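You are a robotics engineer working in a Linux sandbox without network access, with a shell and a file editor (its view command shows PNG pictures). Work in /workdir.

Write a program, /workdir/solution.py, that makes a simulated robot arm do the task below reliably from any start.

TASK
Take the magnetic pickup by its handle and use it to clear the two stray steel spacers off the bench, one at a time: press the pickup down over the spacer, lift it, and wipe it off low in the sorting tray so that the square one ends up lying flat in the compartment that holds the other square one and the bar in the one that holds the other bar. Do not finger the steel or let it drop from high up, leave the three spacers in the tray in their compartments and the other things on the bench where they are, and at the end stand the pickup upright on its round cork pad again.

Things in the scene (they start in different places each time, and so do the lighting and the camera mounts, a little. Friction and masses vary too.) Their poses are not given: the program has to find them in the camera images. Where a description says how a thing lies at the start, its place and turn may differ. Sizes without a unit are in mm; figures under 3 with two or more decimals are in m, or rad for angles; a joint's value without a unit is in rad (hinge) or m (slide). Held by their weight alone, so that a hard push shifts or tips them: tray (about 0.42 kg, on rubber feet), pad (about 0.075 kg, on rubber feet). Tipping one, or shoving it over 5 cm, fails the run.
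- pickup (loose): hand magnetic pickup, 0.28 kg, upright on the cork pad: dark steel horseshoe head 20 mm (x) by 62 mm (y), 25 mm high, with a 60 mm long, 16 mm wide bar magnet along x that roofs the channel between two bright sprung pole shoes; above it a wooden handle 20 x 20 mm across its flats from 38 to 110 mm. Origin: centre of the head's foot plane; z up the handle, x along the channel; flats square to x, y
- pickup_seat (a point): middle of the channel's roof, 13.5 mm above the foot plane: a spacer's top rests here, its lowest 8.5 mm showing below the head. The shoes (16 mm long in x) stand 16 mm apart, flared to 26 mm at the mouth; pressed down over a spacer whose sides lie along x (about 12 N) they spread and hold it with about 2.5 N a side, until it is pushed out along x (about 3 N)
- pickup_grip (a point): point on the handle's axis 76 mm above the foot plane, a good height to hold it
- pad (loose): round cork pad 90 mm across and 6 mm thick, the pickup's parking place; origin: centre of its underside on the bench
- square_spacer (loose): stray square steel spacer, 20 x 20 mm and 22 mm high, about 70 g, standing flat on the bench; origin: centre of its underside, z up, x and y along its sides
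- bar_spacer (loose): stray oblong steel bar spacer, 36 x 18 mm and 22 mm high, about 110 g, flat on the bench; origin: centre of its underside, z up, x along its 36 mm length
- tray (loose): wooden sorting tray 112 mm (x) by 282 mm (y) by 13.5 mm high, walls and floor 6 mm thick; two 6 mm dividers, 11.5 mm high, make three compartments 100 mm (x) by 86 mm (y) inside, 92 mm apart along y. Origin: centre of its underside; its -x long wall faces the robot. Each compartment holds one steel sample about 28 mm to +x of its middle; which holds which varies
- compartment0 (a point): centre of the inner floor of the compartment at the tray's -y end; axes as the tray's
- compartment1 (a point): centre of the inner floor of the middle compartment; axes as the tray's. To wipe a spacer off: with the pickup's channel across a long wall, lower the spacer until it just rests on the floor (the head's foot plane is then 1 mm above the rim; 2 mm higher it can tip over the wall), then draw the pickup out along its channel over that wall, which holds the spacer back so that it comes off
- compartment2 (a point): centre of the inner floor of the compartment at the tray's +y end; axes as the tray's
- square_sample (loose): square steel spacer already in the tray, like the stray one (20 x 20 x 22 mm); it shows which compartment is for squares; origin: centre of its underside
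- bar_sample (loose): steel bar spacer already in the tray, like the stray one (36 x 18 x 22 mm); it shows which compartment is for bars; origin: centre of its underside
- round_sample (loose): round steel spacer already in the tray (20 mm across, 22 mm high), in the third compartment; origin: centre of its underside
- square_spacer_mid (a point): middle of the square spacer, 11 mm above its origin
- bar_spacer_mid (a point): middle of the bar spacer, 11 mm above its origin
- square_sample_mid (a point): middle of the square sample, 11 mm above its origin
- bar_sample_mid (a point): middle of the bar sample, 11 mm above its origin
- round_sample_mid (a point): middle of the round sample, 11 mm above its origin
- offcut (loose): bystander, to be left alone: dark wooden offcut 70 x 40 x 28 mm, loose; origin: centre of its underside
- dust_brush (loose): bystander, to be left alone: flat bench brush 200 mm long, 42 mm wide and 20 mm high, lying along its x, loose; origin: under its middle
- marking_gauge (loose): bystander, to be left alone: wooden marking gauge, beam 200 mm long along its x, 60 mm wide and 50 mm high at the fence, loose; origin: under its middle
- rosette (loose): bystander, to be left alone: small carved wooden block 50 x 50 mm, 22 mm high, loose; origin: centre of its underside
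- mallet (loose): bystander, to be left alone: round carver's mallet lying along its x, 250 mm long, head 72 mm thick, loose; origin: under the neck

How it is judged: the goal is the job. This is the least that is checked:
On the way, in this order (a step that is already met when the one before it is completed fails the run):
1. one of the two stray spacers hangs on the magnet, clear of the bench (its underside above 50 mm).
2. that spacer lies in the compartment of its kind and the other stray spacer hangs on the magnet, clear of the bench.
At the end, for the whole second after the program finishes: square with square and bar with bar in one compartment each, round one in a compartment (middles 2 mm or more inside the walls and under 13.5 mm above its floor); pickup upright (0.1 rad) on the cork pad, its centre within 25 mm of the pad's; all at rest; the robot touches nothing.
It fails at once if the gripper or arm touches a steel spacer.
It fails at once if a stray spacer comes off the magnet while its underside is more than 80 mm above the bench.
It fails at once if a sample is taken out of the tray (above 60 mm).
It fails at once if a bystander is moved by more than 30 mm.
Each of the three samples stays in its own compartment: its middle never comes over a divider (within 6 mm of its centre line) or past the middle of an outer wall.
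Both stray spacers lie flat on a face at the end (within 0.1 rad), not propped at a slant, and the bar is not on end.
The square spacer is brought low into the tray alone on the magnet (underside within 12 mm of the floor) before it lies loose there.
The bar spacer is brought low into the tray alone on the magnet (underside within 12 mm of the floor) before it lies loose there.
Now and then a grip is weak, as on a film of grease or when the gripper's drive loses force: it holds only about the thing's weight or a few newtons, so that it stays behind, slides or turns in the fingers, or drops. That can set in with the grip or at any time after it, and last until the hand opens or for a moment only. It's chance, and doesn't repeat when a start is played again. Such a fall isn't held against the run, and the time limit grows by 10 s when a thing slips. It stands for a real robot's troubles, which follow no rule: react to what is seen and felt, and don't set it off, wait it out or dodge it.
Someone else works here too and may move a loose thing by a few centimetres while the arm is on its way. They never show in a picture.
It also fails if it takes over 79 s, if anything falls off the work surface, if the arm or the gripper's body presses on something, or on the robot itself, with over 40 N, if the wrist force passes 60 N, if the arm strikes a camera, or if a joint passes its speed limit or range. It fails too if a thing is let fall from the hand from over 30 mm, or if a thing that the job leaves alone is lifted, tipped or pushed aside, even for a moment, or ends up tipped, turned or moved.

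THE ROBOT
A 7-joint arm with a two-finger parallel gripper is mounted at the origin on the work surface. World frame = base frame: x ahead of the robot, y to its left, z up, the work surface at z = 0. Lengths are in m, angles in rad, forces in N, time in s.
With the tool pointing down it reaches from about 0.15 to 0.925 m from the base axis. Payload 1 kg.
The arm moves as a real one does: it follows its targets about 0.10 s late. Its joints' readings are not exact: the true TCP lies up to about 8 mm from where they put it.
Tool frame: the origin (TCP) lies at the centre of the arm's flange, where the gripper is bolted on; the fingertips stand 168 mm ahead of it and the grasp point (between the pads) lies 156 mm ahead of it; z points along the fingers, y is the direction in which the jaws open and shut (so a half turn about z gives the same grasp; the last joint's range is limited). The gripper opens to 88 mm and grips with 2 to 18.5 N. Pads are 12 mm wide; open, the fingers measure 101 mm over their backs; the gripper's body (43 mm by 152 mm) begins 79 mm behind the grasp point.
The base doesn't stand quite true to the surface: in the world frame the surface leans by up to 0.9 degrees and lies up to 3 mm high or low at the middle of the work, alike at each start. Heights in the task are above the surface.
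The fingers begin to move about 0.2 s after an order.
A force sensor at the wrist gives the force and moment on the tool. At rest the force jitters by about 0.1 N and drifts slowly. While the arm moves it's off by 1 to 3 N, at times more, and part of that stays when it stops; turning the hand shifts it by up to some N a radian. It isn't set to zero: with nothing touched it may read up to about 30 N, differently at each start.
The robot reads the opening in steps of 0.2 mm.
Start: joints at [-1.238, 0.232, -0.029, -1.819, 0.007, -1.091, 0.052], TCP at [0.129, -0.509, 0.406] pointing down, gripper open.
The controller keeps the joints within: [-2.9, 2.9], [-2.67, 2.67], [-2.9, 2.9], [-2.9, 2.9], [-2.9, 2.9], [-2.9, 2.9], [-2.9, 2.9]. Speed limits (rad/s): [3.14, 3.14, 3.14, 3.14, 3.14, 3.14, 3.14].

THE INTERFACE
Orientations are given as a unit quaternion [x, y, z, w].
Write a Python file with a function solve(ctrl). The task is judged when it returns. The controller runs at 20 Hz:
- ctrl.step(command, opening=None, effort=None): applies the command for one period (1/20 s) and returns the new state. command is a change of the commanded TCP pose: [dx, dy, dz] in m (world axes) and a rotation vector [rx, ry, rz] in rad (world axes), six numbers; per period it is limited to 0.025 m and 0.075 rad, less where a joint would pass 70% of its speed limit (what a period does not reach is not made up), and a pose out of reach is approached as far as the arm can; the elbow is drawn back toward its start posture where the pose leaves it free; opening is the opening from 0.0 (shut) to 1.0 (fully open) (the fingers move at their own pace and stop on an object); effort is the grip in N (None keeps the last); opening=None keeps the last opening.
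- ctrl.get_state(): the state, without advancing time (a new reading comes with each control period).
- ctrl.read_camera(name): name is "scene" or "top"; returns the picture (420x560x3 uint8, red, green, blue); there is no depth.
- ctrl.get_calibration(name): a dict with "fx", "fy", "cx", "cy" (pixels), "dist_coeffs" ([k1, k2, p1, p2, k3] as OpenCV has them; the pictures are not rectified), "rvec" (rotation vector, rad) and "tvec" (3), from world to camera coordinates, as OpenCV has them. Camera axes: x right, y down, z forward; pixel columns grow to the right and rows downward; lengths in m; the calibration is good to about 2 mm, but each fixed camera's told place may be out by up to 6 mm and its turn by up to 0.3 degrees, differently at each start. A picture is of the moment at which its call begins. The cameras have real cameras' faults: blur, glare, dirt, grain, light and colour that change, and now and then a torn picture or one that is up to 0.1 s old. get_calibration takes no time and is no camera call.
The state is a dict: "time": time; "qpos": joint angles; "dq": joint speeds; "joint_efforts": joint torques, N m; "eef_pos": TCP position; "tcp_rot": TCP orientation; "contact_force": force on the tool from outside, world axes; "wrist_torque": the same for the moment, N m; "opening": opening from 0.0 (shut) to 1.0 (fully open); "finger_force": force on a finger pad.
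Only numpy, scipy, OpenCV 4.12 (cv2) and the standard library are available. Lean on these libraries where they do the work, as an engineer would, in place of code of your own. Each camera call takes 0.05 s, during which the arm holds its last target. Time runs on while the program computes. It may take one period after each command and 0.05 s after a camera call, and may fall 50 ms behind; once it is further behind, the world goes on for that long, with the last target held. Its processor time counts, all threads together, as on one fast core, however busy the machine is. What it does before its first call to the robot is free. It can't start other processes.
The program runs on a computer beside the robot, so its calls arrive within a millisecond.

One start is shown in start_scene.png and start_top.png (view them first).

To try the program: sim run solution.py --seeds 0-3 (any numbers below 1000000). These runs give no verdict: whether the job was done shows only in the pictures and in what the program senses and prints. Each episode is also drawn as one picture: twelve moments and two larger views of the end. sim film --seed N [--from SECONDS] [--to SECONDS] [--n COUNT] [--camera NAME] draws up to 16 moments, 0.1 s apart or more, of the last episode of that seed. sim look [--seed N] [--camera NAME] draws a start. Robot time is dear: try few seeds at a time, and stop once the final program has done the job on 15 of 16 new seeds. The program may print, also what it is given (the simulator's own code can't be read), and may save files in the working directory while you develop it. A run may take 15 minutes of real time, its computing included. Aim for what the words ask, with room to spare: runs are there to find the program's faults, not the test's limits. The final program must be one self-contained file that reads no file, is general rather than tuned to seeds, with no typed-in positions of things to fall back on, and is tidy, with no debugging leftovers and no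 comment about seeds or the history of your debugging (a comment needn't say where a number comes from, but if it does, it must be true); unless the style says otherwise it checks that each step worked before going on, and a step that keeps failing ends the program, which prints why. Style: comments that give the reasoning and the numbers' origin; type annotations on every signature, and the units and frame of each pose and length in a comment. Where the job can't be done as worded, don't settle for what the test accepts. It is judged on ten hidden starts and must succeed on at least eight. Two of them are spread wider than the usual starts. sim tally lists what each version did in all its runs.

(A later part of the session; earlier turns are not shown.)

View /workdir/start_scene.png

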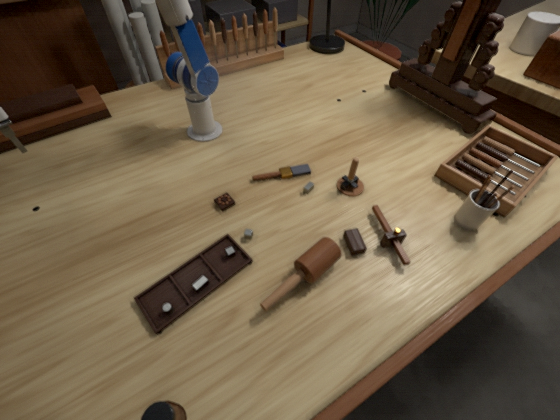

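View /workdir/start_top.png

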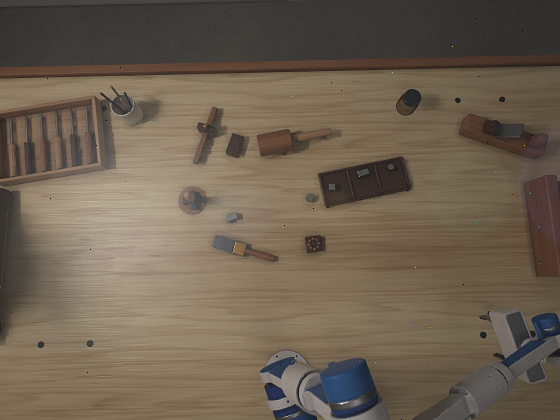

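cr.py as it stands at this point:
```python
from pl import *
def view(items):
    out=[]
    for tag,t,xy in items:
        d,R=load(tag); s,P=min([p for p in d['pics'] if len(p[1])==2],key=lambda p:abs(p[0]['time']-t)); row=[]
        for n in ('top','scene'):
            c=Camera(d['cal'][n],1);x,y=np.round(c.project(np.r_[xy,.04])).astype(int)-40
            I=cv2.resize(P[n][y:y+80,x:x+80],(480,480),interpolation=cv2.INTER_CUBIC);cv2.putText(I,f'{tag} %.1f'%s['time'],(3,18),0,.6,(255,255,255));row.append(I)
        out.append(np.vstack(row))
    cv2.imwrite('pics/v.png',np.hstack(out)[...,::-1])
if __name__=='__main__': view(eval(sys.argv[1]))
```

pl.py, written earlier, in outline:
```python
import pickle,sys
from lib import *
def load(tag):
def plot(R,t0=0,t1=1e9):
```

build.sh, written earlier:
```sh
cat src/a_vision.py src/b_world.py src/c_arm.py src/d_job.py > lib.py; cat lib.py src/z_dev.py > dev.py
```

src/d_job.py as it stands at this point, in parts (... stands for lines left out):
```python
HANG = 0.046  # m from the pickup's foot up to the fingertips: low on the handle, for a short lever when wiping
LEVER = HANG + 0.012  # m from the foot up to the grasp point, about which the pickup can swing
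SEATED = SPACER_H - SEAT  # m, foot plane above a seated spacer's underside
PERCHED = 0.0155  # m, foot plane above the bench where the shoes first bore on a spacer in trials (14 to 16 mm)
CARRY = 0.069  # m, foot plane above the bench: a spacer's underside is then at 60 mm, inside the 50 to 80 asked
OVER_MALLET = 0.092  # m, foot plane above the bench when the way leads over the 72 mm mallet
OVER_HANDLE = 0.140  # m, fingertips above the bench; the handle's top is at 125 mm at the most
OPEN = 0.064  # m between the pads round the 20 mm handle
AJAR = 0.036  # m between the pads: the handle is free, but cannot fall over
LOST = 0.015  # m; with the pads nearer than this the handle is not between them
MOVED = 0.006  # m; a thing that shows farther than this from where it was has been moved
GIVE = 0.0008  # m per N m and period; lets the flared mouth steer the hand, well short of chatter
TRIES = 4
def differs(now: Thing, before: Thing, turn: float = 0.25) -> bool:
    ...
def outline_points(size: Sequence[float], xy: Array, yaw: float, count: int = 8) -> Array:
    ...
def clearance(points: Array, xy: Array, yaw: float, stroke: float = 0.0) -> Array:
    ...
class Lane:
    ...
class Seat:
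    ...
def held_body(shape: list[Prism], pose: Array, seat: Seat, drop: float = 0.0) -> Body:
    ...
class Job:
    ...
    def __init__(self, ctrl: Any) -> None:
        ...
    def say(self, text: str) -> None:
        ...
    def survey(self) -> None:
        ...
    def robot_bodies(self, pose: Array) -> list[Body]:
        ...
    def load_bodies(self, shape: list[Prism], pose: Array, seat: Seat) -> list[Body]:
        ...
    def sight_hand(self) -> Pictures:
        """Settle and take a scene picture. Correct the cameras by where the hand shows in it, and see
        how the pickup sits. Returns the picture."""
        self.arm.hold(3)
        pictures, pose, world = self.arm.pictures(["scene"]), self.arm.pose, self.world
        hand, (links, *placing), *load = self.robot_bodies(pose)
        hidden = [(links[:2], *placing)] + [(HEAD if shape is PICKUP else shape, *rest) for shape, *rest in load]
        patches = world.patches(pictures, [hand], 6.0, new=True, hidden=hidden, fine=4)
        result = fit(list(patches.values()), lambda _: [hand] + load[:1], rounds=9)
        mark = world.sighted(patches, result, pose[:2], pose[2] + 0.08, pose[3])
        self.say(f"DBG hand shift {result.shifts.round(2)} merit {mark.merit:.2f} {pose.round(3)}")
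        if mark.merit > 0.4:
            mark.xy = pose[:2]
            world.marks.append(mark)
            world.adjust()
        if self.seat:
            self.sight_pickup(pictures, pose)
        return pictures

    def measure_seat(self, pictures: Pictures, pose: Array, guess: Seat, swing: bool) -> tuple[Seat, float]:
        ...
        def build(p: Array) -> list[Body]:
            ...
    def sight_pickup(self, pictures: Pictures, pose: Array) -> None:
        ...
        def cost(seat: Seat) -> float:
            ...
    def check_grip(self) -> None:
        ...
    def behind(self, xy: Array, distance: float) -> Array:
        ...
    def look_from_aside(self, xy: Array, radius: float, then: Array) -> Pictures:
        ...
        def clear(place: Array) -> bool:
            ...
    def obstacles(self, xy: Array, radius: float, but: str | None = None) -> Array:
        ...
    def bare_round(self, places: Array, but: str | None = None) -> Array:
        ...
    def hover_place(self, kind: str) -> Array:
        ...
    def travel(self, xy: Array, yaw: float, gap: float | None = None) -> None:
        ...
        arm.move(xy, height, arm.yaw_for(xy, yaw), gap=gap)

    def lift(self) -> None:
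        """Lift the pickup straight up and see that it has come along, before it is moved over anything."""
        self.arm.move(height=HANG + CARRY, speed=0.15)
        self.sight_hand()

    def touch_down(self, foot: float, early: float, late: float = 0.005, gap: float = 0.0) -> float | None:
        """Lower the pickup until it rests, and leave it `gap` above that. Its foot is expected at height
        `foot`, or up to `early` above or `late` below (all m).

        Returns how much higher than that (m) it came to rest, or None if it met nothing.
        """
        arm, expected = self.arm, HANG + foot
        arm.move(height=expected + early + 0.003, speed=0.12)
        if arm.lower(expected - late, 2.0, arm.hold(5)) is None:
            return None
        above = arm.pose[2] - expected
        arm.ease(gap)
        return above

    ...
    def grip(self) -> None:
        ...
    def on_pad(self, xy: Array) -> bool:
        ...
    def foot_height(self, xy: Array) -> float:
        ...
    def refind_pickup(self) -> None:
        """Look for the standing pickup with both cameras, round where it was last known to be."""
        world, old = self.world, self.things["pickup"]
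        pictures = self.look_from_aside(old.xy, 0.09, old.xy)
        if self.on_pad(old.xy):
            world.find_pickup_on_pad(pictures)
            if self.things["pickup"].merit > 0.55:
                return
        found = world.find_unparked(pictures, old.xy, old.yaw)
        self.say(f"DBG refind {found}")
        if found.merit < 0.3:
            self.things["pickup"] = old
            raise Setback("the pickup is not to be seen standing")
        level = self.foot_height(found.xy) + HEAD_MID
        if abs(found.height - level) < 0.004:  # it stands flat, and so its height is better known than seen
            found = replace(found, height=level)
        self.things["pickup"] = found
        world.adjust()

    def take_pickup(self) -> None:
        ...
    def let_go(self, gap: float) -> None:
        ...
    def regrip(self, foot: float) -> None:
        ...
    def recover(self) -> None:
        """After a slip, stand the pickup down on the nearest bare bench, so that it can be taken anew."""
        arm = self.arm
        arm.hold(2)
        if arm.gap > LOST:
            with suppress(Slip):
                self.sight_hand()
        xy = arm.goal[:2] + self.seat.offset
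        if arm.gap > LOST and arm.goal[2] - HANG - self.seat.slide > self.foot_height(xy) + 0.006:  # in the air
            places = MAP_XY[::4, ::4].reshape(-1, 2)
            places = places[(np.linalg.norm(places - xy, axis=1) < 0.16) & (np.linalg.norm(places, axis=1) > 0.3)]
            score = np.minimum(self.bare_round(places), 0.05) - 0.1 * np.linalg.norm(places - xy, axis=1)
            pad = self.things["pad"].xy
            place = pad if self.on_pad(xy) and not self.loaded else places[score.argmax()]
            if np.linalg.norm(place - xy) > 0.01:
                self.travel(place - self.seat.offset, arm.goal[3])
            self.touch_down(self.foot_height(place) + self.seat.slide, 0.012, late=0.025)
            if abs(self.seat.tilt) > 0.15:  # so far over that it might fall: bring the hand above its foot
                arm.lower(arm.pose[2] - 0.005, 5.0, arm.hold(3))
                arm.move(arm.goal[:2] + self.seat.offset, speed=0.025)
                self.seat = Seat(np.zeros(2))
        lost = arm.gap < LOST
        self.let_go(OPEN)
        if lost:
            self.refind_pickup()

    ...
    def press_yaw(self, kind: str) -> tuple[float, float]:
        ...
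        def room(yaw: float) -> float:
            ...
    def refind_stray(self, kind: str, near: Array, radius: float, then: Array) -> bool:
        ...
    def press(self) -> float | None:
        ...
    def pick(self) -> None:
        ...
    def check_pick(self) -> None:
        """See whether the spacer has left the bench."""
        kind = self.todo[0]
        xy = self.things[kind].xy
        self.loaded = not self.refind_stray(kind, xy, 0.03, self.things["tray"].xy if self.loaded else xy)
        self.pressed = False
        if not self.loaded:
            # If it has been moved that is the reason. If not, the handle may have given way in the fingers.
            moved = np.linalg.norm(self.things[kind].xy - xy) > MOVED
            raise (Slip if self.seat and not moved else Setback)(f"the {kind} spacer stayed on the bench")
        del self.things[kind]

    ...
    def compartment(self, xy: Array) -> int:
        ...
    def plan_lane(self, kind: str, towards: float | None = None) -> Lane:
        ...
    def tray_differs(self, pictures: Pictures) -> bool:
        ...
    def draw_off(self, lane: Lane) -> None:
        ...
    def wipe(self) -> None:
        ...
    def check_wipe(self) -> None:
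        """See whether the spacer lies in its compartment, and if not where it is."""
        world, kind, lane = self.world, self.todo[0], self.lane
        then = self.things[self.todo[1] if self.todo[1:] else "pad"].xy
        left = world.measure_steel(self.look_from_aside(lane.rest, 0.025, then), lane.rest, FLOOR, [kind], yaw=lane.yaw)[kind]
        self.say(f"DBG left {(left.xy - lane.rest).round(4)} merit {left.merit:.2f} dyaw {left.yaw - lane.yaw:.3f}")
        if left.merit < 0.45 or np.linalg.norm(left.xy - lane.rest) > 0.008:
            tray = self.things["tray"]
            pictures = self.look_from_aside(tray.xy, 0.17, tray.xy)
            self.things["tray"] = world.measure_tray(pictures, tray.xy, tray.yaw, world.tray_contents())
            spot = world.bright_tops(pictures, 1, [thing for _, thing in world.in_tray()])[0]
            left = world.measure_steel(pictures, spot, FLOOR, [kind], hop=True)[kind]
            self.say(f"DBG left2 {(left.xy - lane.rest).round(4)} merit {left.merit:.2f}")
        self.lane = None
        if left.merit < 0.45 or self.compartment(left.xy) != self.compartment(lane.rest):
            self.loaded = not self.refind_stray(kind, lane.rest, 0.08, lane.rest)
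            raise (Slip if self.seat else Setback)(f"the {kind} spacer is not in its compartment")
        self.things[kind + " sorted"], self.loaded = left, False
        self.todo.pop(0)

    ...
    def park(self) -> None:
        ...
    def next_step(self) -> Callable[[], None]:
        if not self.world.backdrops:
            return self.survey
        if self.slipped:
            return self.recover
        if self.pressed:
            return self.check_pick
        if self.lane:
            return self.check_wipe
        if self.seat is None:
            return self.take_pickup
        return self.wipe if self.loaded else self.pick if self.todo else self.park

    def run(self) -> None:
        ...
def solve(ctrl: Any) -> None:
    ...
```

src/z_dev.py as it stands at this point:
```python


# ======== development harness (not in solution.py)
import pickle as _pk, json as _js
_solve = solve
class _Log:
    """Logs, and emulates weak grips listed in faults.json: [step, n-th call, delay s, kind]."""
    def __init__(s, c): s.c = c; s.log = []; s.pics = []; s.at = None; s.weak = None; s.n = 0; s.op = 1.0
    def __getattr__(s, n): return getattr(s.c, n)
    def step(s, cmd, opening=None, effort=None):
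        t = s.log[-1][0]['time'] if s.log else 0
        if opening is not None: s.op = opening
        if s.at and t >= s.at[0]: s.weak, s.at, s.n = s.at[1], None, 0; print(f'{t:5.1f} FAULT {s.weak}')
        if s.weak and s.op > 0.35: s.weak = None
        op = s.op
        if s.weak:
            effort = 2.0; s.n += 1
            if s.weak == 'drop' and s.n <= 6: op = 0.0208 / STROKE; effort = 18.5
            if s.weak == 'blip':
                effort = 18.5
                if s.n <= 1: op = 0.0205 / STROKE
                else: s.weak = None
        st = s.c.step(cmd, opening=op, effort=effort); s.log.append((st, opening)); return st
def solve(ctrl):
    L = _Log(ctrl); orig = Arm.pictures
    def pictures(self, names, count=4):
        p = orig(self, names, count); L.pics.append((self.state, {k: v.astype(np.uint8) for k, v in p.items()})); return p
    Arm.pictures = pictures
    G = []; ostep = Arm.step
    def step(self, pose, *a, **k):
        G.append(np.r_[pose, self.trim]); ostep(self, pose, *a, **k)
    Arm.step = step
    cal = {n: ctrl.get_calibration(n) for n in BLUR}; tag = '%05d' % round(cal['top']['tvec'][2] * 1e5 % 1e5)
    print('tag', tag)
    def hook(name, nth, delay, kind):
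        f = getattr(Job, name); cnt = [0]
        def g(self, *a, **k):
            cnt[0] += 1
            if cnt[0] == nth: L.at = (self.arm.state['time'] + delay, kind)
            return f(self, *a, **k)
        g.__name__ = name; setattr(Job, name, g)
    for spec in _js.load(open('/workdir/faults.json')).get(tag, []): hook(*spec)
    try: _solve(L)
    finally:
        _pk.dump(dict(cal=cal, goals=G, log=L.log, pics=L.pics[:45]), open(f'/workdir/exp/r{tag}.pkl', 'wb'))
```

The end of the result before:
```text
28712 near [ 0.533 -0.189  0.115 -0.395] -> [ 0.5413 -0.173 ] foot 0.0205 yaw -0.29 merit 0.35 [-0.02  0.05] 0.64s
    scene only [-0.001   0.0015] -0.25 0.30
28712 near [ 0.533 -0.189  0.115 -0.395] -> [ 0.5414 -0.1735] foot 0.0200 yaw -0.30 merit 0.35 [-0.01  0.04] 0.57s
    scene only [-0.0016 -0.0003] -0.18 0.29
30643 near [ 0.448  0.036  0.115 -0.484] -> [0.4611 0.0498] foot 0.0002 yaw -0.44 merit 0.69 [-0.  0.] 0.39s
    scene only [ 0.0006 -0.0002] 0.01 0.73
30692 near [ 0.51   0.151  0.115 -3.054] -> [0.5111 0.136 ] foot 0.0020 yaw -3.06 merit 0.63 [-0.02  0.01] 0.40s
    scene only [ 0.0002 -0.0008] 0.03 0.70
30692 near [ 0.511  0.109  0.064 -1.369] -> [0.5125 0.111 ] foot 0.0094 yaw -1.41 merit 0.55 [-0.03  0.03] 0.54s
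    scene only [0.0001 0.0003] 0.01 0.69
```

```bash
cd /workdir; python3 - <<'E'
def rep(a,b):
    global s
    assert s.count(a)==1,a
    s=s.replace(a,b)
p='/workdir/src/d_job.py';s=open(p).read()
rep('''        world, old = self.world, self.things["pickup"]
''','''        world, old, pad = self.world, self.things["pickup"], self.things["pad"]
''')
rep('''.merit > 0.55:
                return
''','''.merit > 0.4:
                return
            self.things.update(pickup=old, pad=pad)
''')
rep('''            self.things["pickup"] = old
''','')
rep('''        if self.seat is None:
            return self.take_pickup
''','')
rep('''        if self.pressed:
''','''        if self.seat is None:
            return self.take_pickup
        if self.pressed:
''')
rep('''        self.loaded = not self.refind_stray(kind, xy, 0.03, self.things["tray"].xy if self.loaded else xy)
''','''        # If the press did not feel right, it may have been moved since it was last seen.
        radius, then = (0.03, self.things["tray"].xy) if self.loaded else (0.08, xy)
        self.loaded = not self.refind_stray(kind, xy, radius, then)
''')
rep('(Slip if self.seat and not moved else Setback)','(Setback if moved else Slip)')
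rep('(Slip if self.seat else Setback)','Slip')
open(p,'w').write(s)
p='/workdir/src/z_dev.py';s=open(p).read()
rep('''            if s.weak == 'blip':''','''            if s.weak == 'few': effort = 3.0
            if s.weak == 'blip':''')
rep('''s.log.append((st, opening)); return st''','''s.log.append((st, opening))
        if s.weak == 'few': st = dict(st, finger_force=18.5)
        return st
    def get_state(s):
        st = s.c.get_state()
        return dict(st, finger_force=18.5) if s.weak == 'few' else st''')
open(p,'w').write(s)
E
cat > faults.json <<'E'
{"28712":[["press",1,0.6,"few"],["wipe",2,0.5,"drop"]],
 "30643":[["pick",1,0.6,"drop"],["touch_down",1,0.3,"weak"]]}
E
sh build.sh; sim run dev.py --seeds 7-8 > out.txt; grep -v -E "hand shift|0.6 s  DBG|DBG tray now" out.txt | sed 's/array//g; s/np.float64//g' | cut -c1-220
```

```text
seed 7: stopped at 79.00 s: out of time (79.0 s, 6.32 s of it while the program computed)
  peaks (forces smoothed over 0.04 s; joint_speed as a share of its limit): {'wrist_N': 10.45, 'joint_speed': 0.39}
  printed:
    tag 28712
      0.6 s  survey: done
      6.5 s  DBG pickup now [ 0.0004 -0.0004] merit 0.81 dyaw 0.04
      9.5 s  DBG seat [ 2.7 -0.5] merit 0.64
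      9.5 s  take_pickup: done
     11.8 s  DBG seat [3.1 0.6] merit 0.79
     11.8 s  DBG square now [-0.     -0.0002] merit 0.81 dyaw 0.01 room 0.012
     12.8 FAULT few
     15.3 s  DBG press -inf [ 2.8 -1.2  6.5 -0.2 -0.6 -0. ]
     15.6 s  the grip gave way under the press
     18.2 s  DBG on top -0.0016 [0.00314754 0.00650301]
     19.6 s  DBG on top -0.0022 [-0.00674942 -0.00900062]
     20.8 s  DBG on top -0.0023 [ 0.03161967 -0.00076482]
     22.1 s  DBG seat [ 2.  -1.9] merit 0.64
     22.1 s  pick: done
     23.6 s  DBG refind square [(([-0.0103133,  0.002138 ]), 0.7780485045153395)]
     23.6 s  check_pick: the square spacer stayed on the bench
     24.9 s  DBG seat [ 2.3 -3. ] merit 0.61
     24.9 s  DBG square now [-0.0001 -0.0003] merit 0.84 dyaw 0.03 room 0.012
     26.9 s  DBG on top -0.0013 [0.00548552 0.01582256]
     28.2 s  DBG on top -0.0012 [-0.00185053  0.00588797]
     29.4 s  DBG on top -0.0010 [0.00980789 0.00960537]
     30.7 s  DBG seat [ 2.9 -8.4] merit 0.55
     30.7 s  DBG wide Seat(offset=([-0.00194015, -0.01095388]), tilt=(0.03514076478362585), slide=(0.007258891143778798)) gain 0.31
     30.7 s  pick: the pickup has slid 7 mm and swung 2 degrees
     31.5 s  DBG seat [ 2.9 -8.7] merit 0.57
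     31.5 s  DBG wide Seat(offset=([-0.00214101, -0.01097798]), tilt=(0.03397405551074828), slide=(0.007258891143778798)) gain 0.29
     36.1 s  recover: done
     37.4 s  DBG pickup now [ 0.0016 -0.0001] merit 0.68 dyaw -0.04
     40.5 s  DBG seat [2.2 0.4] merit 0.77
     40.5 s  take_pickup: done
     41.8 s  DBG refind square [(([-0.00180993, -0.00652947]), 0.798554327088403)]
     41.8 s  check_pick: the square spacer stayed on the bench
     43.2 s  DBG seat [2.5 1.3] merit 0.78
     43.2 s  DBG square now [ 0.0004 -0.0002] merit 0.85 dyaw 0.05 room 0.012
     46.6 s  DBG press -0.0014060531914469251 [-2.7  0.1 12.1  0.1  0.6  0. ]
     47.9 s  DBG seat [2.6 1.4] merit 0.78
     47.9 s  pick: done
     49.2 s  DBG refind square []
     49.2 s  check_pick: done
     50.2 s  DBG seat [2.7 1.6] merit 0.70
     50.2 s  DBG Lane(start=([ 0.47951386, -0.17560365]), yaw=(3.0657534878595025), stroke=0.033, rest=([ 0.47253398, -0.17507328]), room=0.012544394122894943) tilt -0.5
     53.4 s  DBG floor -0.0010829418686905332
     56.5 s  DBG seat [2.9 1.2] merit 0.68
     56.5 s  wipe: done
     58.0 s  DBG left [0.0028 0.0002] merit 0.82 dyaw -0.062
     58.0 s  check_wipe: done
     59.2 s  DBG seat [3.7 0.4] merit 0.80
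     59.2 s  DBG bar now [ 0.     -0.0008] merit 0.80 dyaw 0.02 room 0.012
     62.3 s  DBG press 0.0009043840770888711 [-2.5 -1.  11.3 -0.1  0.5  0. ]
     63.6 s  DBG seat [3.  0.6] merit 0.80
     63.6 s  pick: done
     65.1 s  DBG refind bar []
     65.1 s  check_pick: done
     65.6 FAULT drop
     65.8 s  wipe: the pads are 20 mm apart and press with 0 N
     66.3 s  DBG seat [ 3.3 -0.1] merit 0.58
     66.3 s  DBG wide Seat(offset=([-0.00737007,  0.01412425]), tilt=(0.46655918860915924), slide=(0.064)) gain 0.70
     68.9 s  DBG refind Thing(xy=([ 0.54687812, -0.16902524]), height=(0.042199305840077354), yaw=(0.00029901055418359783), sights={'top': (([334.31928663, 203.42250055]), 0.15772594691401823), 'scene': (([224.5127777 , 
     68.9 s  recover: done
     70.4 s  DBG pickup now [0.0006 0.0004] merit 0.43 dyaw 0.02
     72.7 s  take_pickup: no good grip on the handle's flats: 5 mm, 2 N
     73.7 s  DBG pickup now [ 0.0033 -0.0007] merit 0.33 dyaw 0.01
     75.2 s  DBG refind Thing(xy=([ 0.55060198, -0.17774966]), height=(0.042575014887926005), yaw=(0.19719826038286975), sights={'top': (([337.93612513, 202.90168943]), 0.15045698756693704), 'scene': (([224.45392163, 241
     75.2 s  take_pickup: the pickup is not to be seen standing
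     76.7 s  DBG pickup now [ 0.0029 -0.0007] merit 0.33 dyaw -0.01
     78.2 s  DBG refind Thing(xy=([ 0.55012202, -0.17706656]), height=(0.043291452370923494), yaw=(0.15165024632384813), sights={'top': (([337.57600734, 202.68609864]), 0.15032177784310322), 'scene': (([224.86301824, 241
     78.2 s  take_pickup: the pickup is not to be seen standing
seed 8: ran (65.03 s, 5.12 s of it while the program computed)
  peaks (forces smoothed over 0.04 s; joint_speed as a share of its limit): {'wrist_N': 11.42, 'joint_speed': 0.34}; upsets: ['square_spacer was moved 16 mm at 12.1 s']
  printed:
    tag 30643
      0.6 s  survey: done
      6.1 s  DBG pickup now [-0.0001  0.0004] merit 0.86 dyaw 0.04
      9.1 s  DBG seat [ 0.5 -1.1] merit 0.70
      9.1 s  take_pickup: done
      9.7 FAULT drop
     10.0 s  pick: the pads are 20 mm apart and press with 0 N
     10.4 s  DBG seat [-16.3   2.4] merit 0.25
     10.4 s  DBG wide Seat(offset=([0.01662692, 0.01146667]), tilt=(0.04699518891137203), slide=(0.06263007150819717)) gain 0.92
     13.0 s  DBG refind Thing(xy=([0.46032532, 0.0468154 ]), height=(0.01888743752612514), yaw=(-0.4273026201525147), sights={'top': (([257.05287359, 226.26581732]), 0.13726373961613936), 'scene': (([279.9229728 , 198.95
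     13.0 s  recover: done
     14.5 s  DBG pickup now [ 0.0007 -0.0003] merit 0.63 dyaw 0.01
     17.6 s  DBG seat [1.4 0.1] merit 0.78
     17.6 s  take_pickup: done
     18.9 s  DBG seat [0.4 1.5] merit 0.84
     18.9 s  DBG square now [-0.0116  0.0153] merit 0.62 dyaw -0.96 room 0.012
     20.4 s  DBG refind square [(([0.00873442, 0.01266922]), 0.7634778456230631)]
     20.4 s  pick: the square spacer is not where it was
     21.7 s  DBG seat [0.4 1.1] merit 0.78
     21.7 s  DBG square now [-0.001  0.001] merit 0.67 dyaw 0.05 room 0.012
     24.8 s  DBG press 0.0005759678311241107 [-1.   0.6 11.7  0.1  0.2 -0. ]
     26.0 s  DBG seat [1.  2.1] merit 0.82
     26.0 s  pick: done
     27.3 s  DBG refind square []
     27.3 s  check_pick: done
     30.3 s  DBG seat [-0.1  1. ] merit 0.76
     30.3 s  DBG Lane(start=([ 0.56967785, -0.42339547]), yaw=(0.15368554260580541), stroke=0.033, rest=([ 0.57659535, -0.4223239 ]), room=0.01000339277619423) tilt 1.3
     31.4 FAULT weak
     33.6 s  DBG floor None
     38.1 s  DBG seat [-0.6 -0.9] merit 0.70
     38.1 s  wipe: done
     39.8 s  DBG left [-0.0008 -0.0013] merit 0.74 dyaw 0.002
     39.8 s  check_wipe: done
     41.7 s  DBG seat [1.2 2.7] merit 0.87
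     41.7 s  DBG bar now [ 0.0008 -0.0004] merit 0.81 dyaw -0.01 room 0.012
     45.1 s  DBG press 0.0005374475028647255 [-1.6 -0.6 10.4 -0.1  0.3 -0. ]
     46.4 s  DBG seat [1.3 2.6] merit 0.79
     46.4 s  pick: done
     47.9 s  DBG refind bar []
     47.9 s  check_pick: done
     49.5 s  DBG seat [0.3 0. ] merit 0.81
     49.5 s  DBG Lane(start=([ 0.48607994, -0.25293517]), yaw=(3.2952781961955986), stroke=0.041, rest=([ 0.47916245, -0.25400674]), room=0.011263974471792365) tilt 2.1
     52.6 s  DBG floor 0.0008539556688389599
     56.1 s  DBG seat [ 0.2 -0.4] merit 0.79
     56.1 s  wipe: done
     57.7 s  DBG left [-0.     -0.0005] merit 0.87 dyaw -0.025
     57.7 s  check_wipe: done
     59.3 s  DBG seat [-2.   4.7] merit 0.69
     59.3 s  DBG wide Seat(offset=([ 0.00251119, -0.00777806]), tilt=(0.08568931363644586), slide=(-0.0006512774797095416)) gain 0.01
     59.3 s  DBG pad now [-0.0017  0.0003] merit 0.85
     62.2 s  DBG pad 0.0010096308572258503
     63.6 s  DBG parked [-0.0053  0.0034] merit 0.80
     63.6 s  park: done
seed 7 drawn, picture: /workdir/pics/film_24_7.png
seed 8 drawn, picture: /workdir/pics/film_24_8.png
2 run
```

```bash
cd /workdir; python3 pl.py 28712 12 31; sim film --seed 7 --from 13.4 --to 21 --n 16 --camera scene; grep -E "refind Thing" out.txt | sed 's/.*merit/merit/'; python3 cr.py "[('28712',68.9,(.546,-.169)),('28712',75.2,(.546,-.169))]"
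```

View /workdir/pics/pl.png

View /workdir/pics/cr.png

View /workdir/pics/v.png

```text
picture: /workdir/pics/part_1_7.png
merit=0.3053439690448412, lean=(np.float64(-0.04822562351192266), np.float64(-0.023953713858379418)))
merit=0.27306608513788533, lean=(np.float64(-0.02543415765565198), np.float64(-0.03764575421502278)))
merit=0.27431916156055736, lean=(np.float64(-0.031632051470813986), np.float64(-0.046551474298709775)))
merit=0.6904805221521751, lean=(np.float64(-0.007616426480038651), np.float64(0.014694442386461715)))
```

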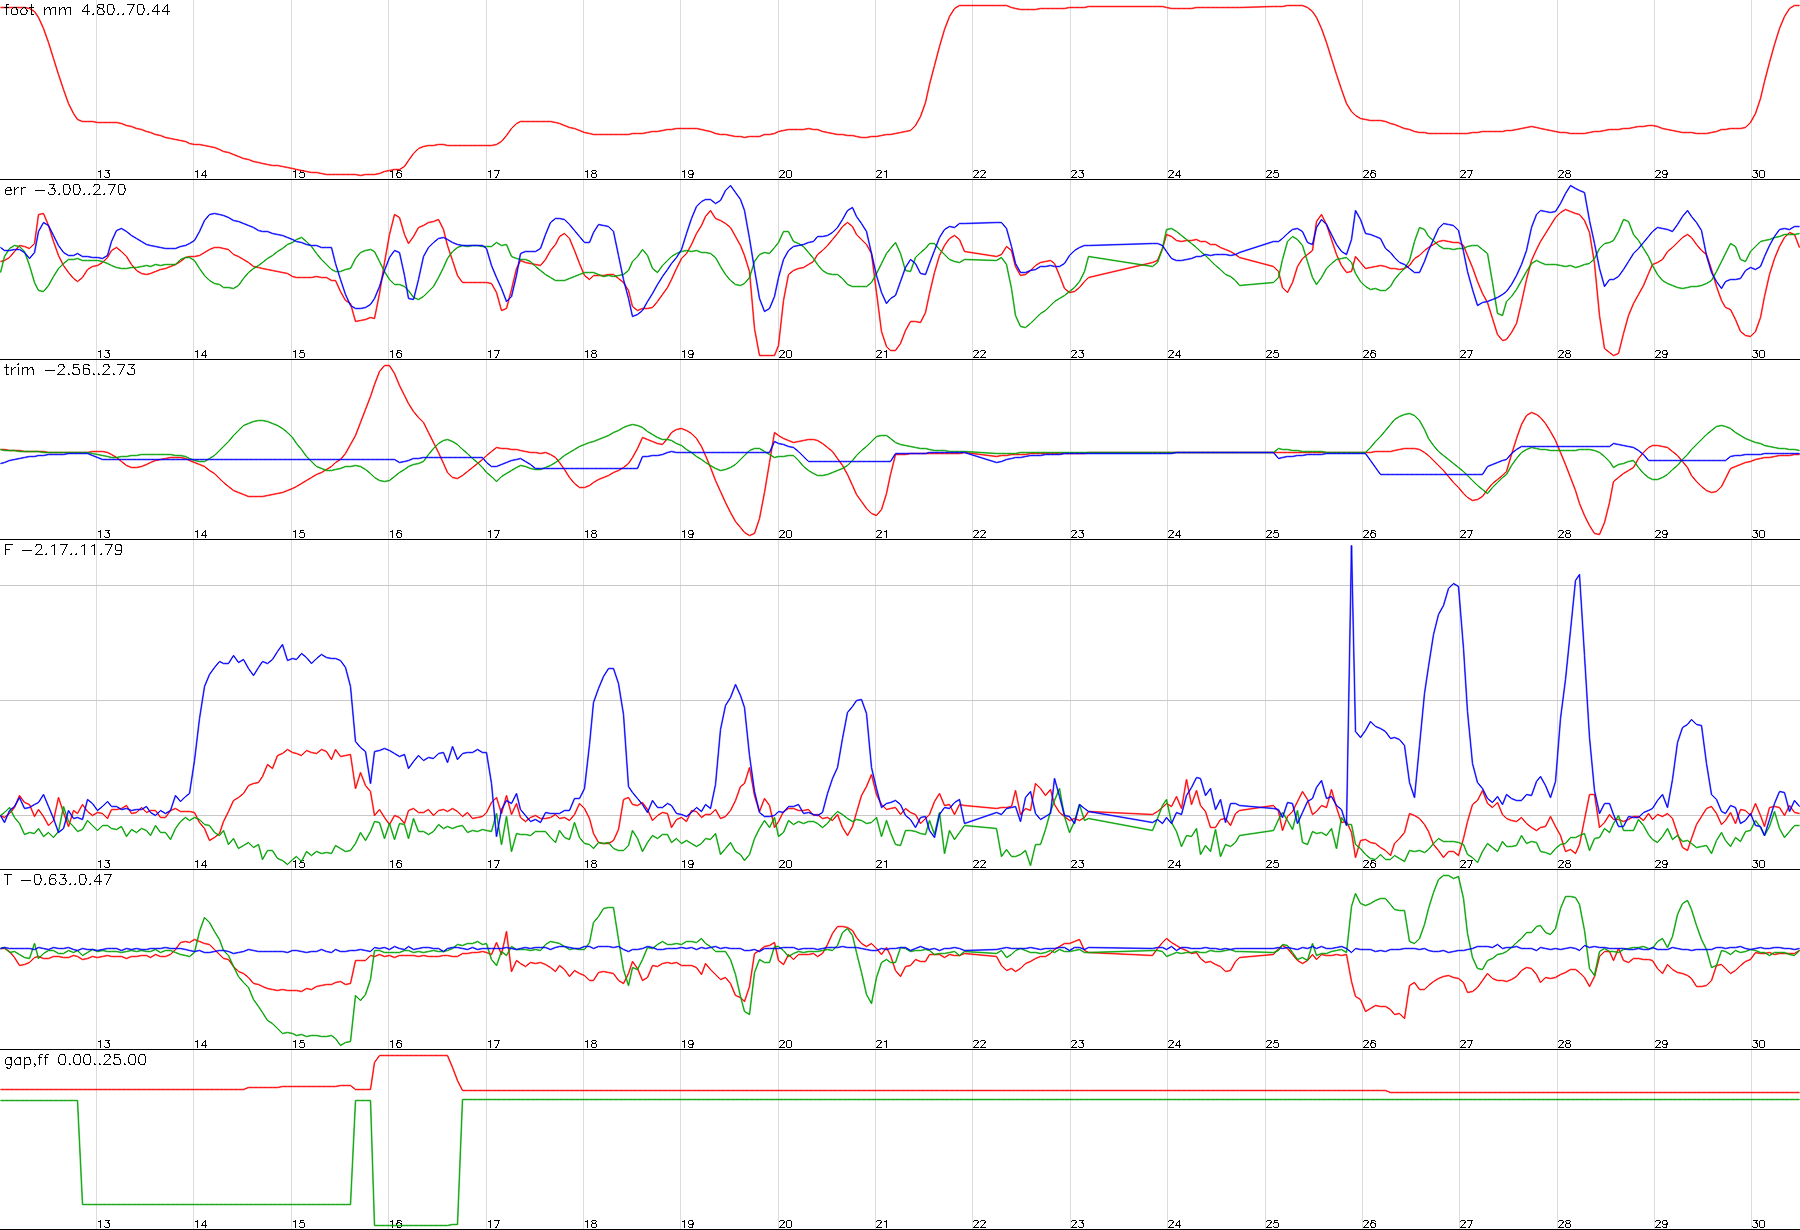

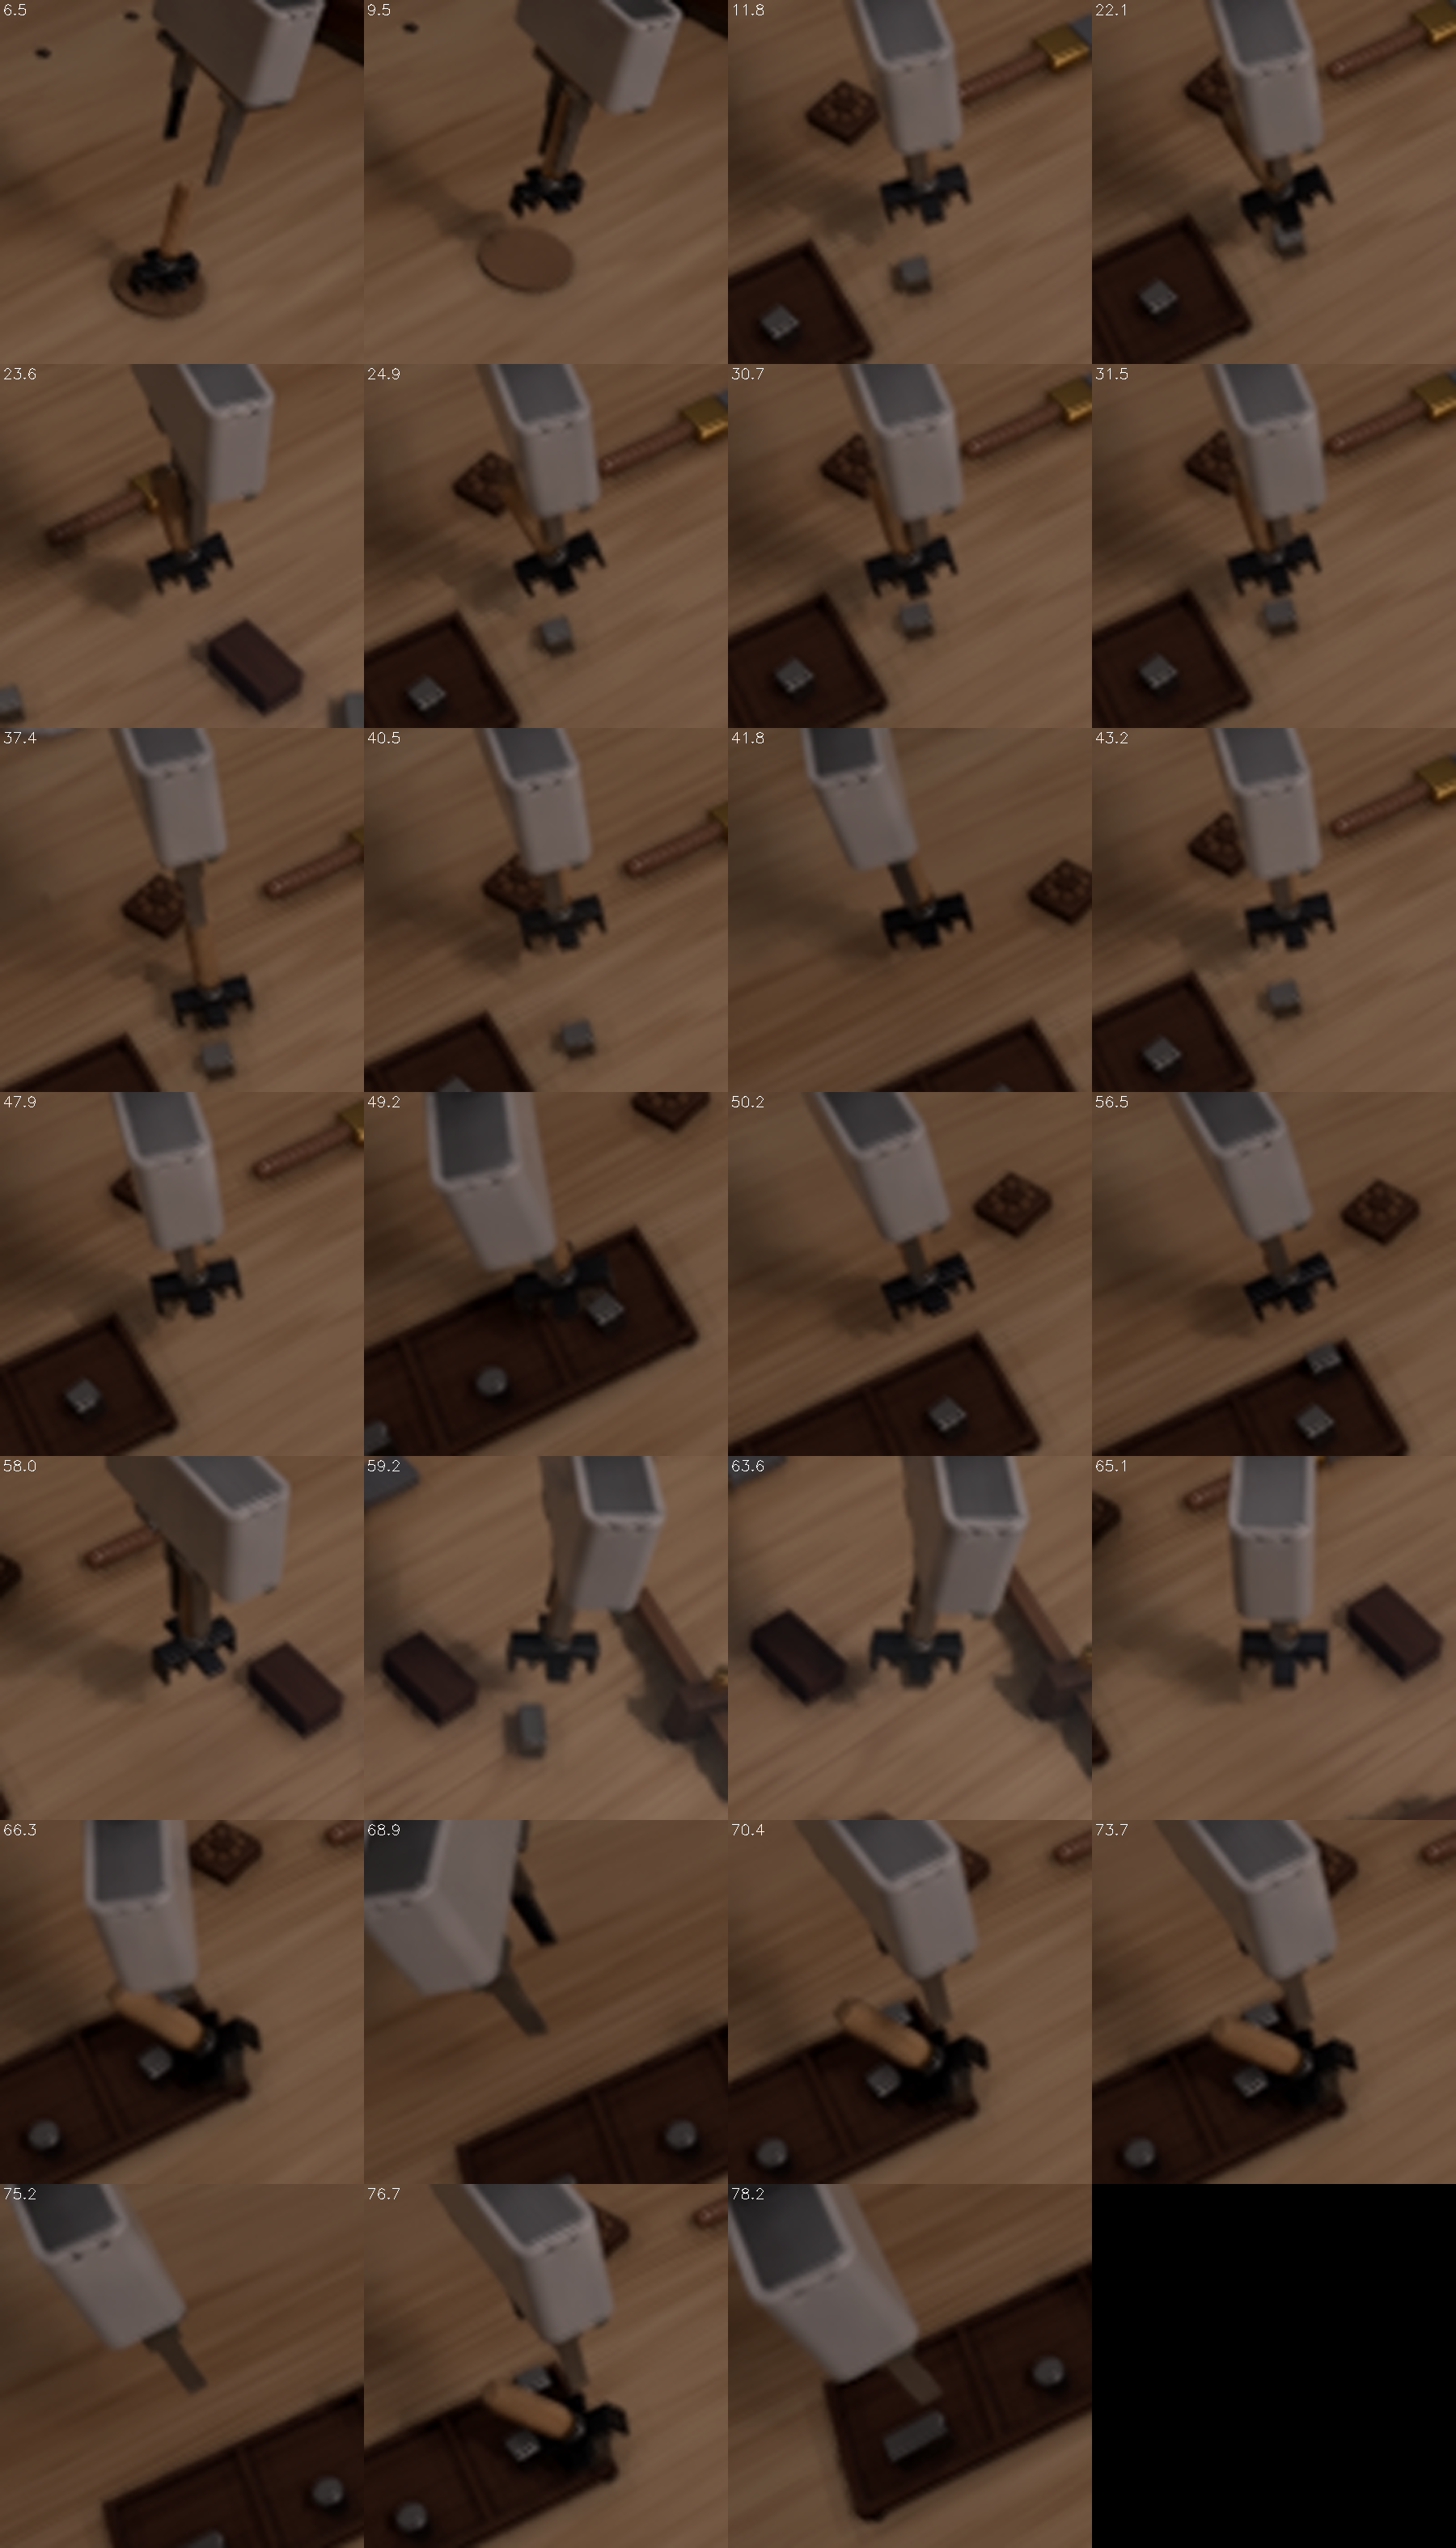

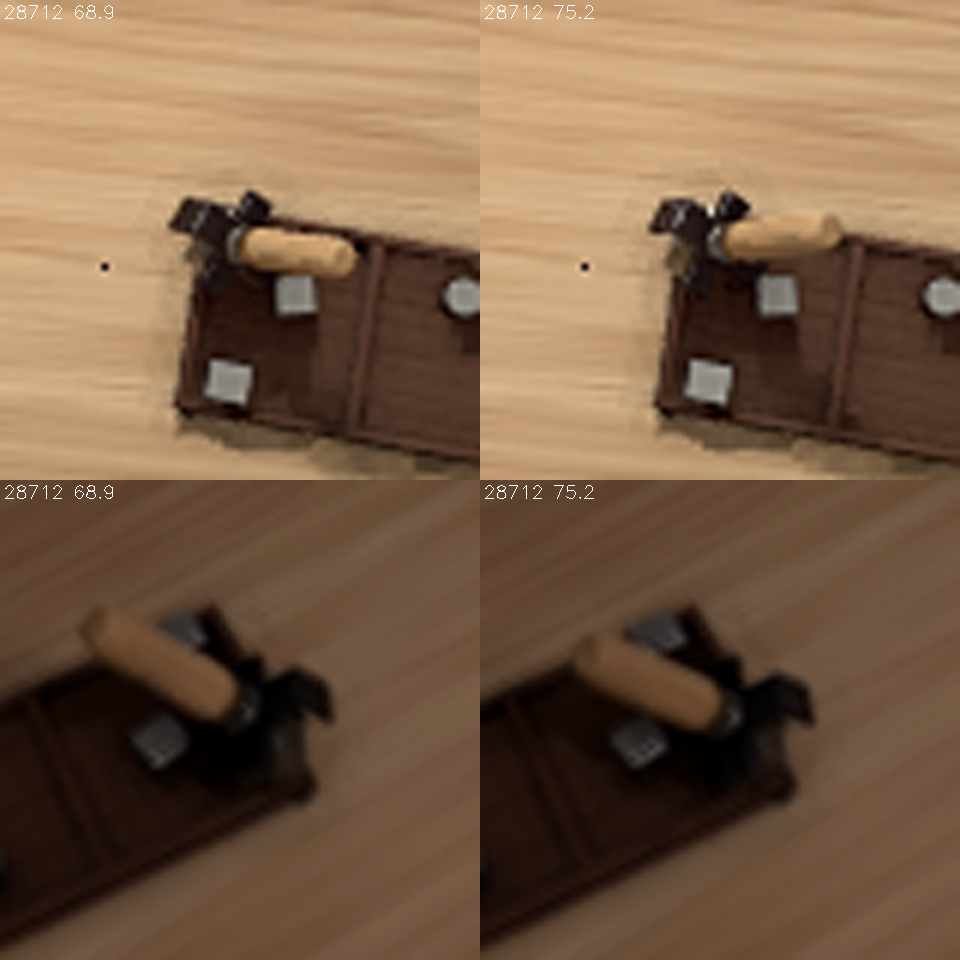

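```bash
cd /workdir; python3 - <<'E'
from pl import *
np.set_printoptions(precision=0,suppress=True,linewidth=250)
for tag in '30987 32301 30745 30006 30287 28712 30643 30692'.split():
    d,R=load(tag); h=R[:,3]-HANG
    for k in np.flatnonzero((h[:-1]>0.0215)&(h[1:]<=0.0215)&(R[1:,11]<21)):
        z=R[k-4:k,7].mean(); s=R[k:k+50]; j=np.argmin(s[:,3]); j=min(j,np.argmax(s[:,3]<s[j,3]+.0003)); f=s[:j+1,7]-z
        if (s[:,3]-HANG).min()<0.0105 and f.max()>5: print(tag,'%.1f draw %.1f'%(s[0,0],(np.maximum.accumulate(f)-f).max()),f[8:])
E
```

```text
30987 15.1 draw 7.6 [0. 0. 1. 3. 5. 5. 5. 6. 6. 7. 7. 9. 2. 1. 2.]
30987 31.1 draw 9.2 [-0. -0.  0.  0.  0.  0.  3.  5.  6.  6.  9. -0.  1.  2.  2.  6.]
32301 18.3 draw 4.8 [0. 1. 1. 1. 3. 5. 6. 6. 6. 6. 6. 6. 3. 2. 9.]
32301 46.8 draw 4.3 [1. 1. 1. 2. 3. 4. 4. 5. 1. 2. 2. 1. 2.]
30745 14.0 draw 7.7 [ 1.  1.  1.  2.  3.  5.  6.  7.  7.  8.  7.  8.  8. 10.  3.  2.  5.]
30745 30.5 draw 5.3 [1. 2. 2. 3. 3. 4. 4. 4. 4. 4. 5. 7. 6. 3. 2. 2. 5.]
30745 50.2 draw 5.6 [-0. -1. -1. -0. -0. -0. -0. -1. -1. -0. -0. -0. -0. -1.  4.  6.  6.  7.  8.  8.  6.  6.  5.  4.  2.  3.  2.  2.  2.]
30006 13.5 draw 7.1 [1. 1. 3. 5. 5. 5. 6. 6. 7. 7. 9. 8. 3. 3. 2.]
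30006 32.6 draw 4.8 [ 0. -0. -0. -0.  0.  1.  2.  4.  4.  5.  6.  6.  1.  2.  2.  5.]
30287 20.0 draw 7.3 [1. 1. 1. 2. 4. 5. 6. 6. 7. 7. 9. 9. 2. 2. 2. 7.]
30287 36.7 draw 6.9 [0. 0. 0. 0. 1. 2. 5. 5. 5. 6. 9. 2. 2. 2. 5.]
28712 13.5 draw 0.9 [1. 1. 2. 4. 5. 6. 6. 6. 6. 6. 7. 6. 7. 6. 6. 6. 6. 6. 7. 7. 7. 7. 7. 7. 7. 7. 6. 7. 7. 7.]
28712 33.8 draw 7.0 [ 1.  0.  0. -0.  0.  0.  0.  0.  0.  0. -0.  0. -0.  0. -0.  0. -0. -0.  0.  0.  2.  4.  6.  6.  6.  7.  7.  7.  8.  8.  9.  9.  9.  9.  8.  2.  2.]
28712 44.9 draw 8.7 [ 0.  0.  1.  4.  5.  6.  7.  7.  7.  7.  8.  8.  8.  8. 10. 11.  2.  2.  2.  2.  2.  3. 10.]
28712 61.0 draw 7.0 [1. 0. 1. 1. 1. 2. 4. 5. 6. 6. 9. 6. 2. 4.]
30643 23.4 draw 7.7 [-0.  1.  2.  5.  5.  6.  6.  6.  6.  7.  9.  1.  2.  2.  7.]
30643 32.3 draw 11.5 [ 0.  0.  0.  0. -0.  0.  0.  0.  0.  0.  0.  0. -0.  0.  0.  0.  0.  0. -0.  5.  7.  9.  8. -3. -3. -3.]
30643 43.7 draw 6.1 [1. 0. 1. 0. 2. 4. 5. 5. 6. 7. 8. 7. 3. 3. 2. 7.]
30643 60.8 draw 0.9 [ 0. -0.  0.  0.  0.  1.  0.  0. -0. -0. -0. -0.  3.  5.]
30692 15.6 draw 7.4 [2. 2. 3. 5. 5. 5. 6. 7. 7. 9. 8. 8. 1. 2. 2. 6.]
30692 47.8 draw 6.4 [1. 1. 1. 1. 1. 2. 4. 5. 6. 6. 8. 8. 8. 7. 2. 2. 5. 8. 8. 8. 8. 8. 9. 8. 8. 8. 8. 9. 8. 8. 8. 8.]
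30692 74.4 draw 6.3 [-0.  0.  0.  0. -0.  0. -0.  0. -0. -0.  0. -0.  0.  1.  3.  4.  5.  7.  8.  8.  8.  6.  4.  4.  3.  2.  3.  2.  2.  2.]
```

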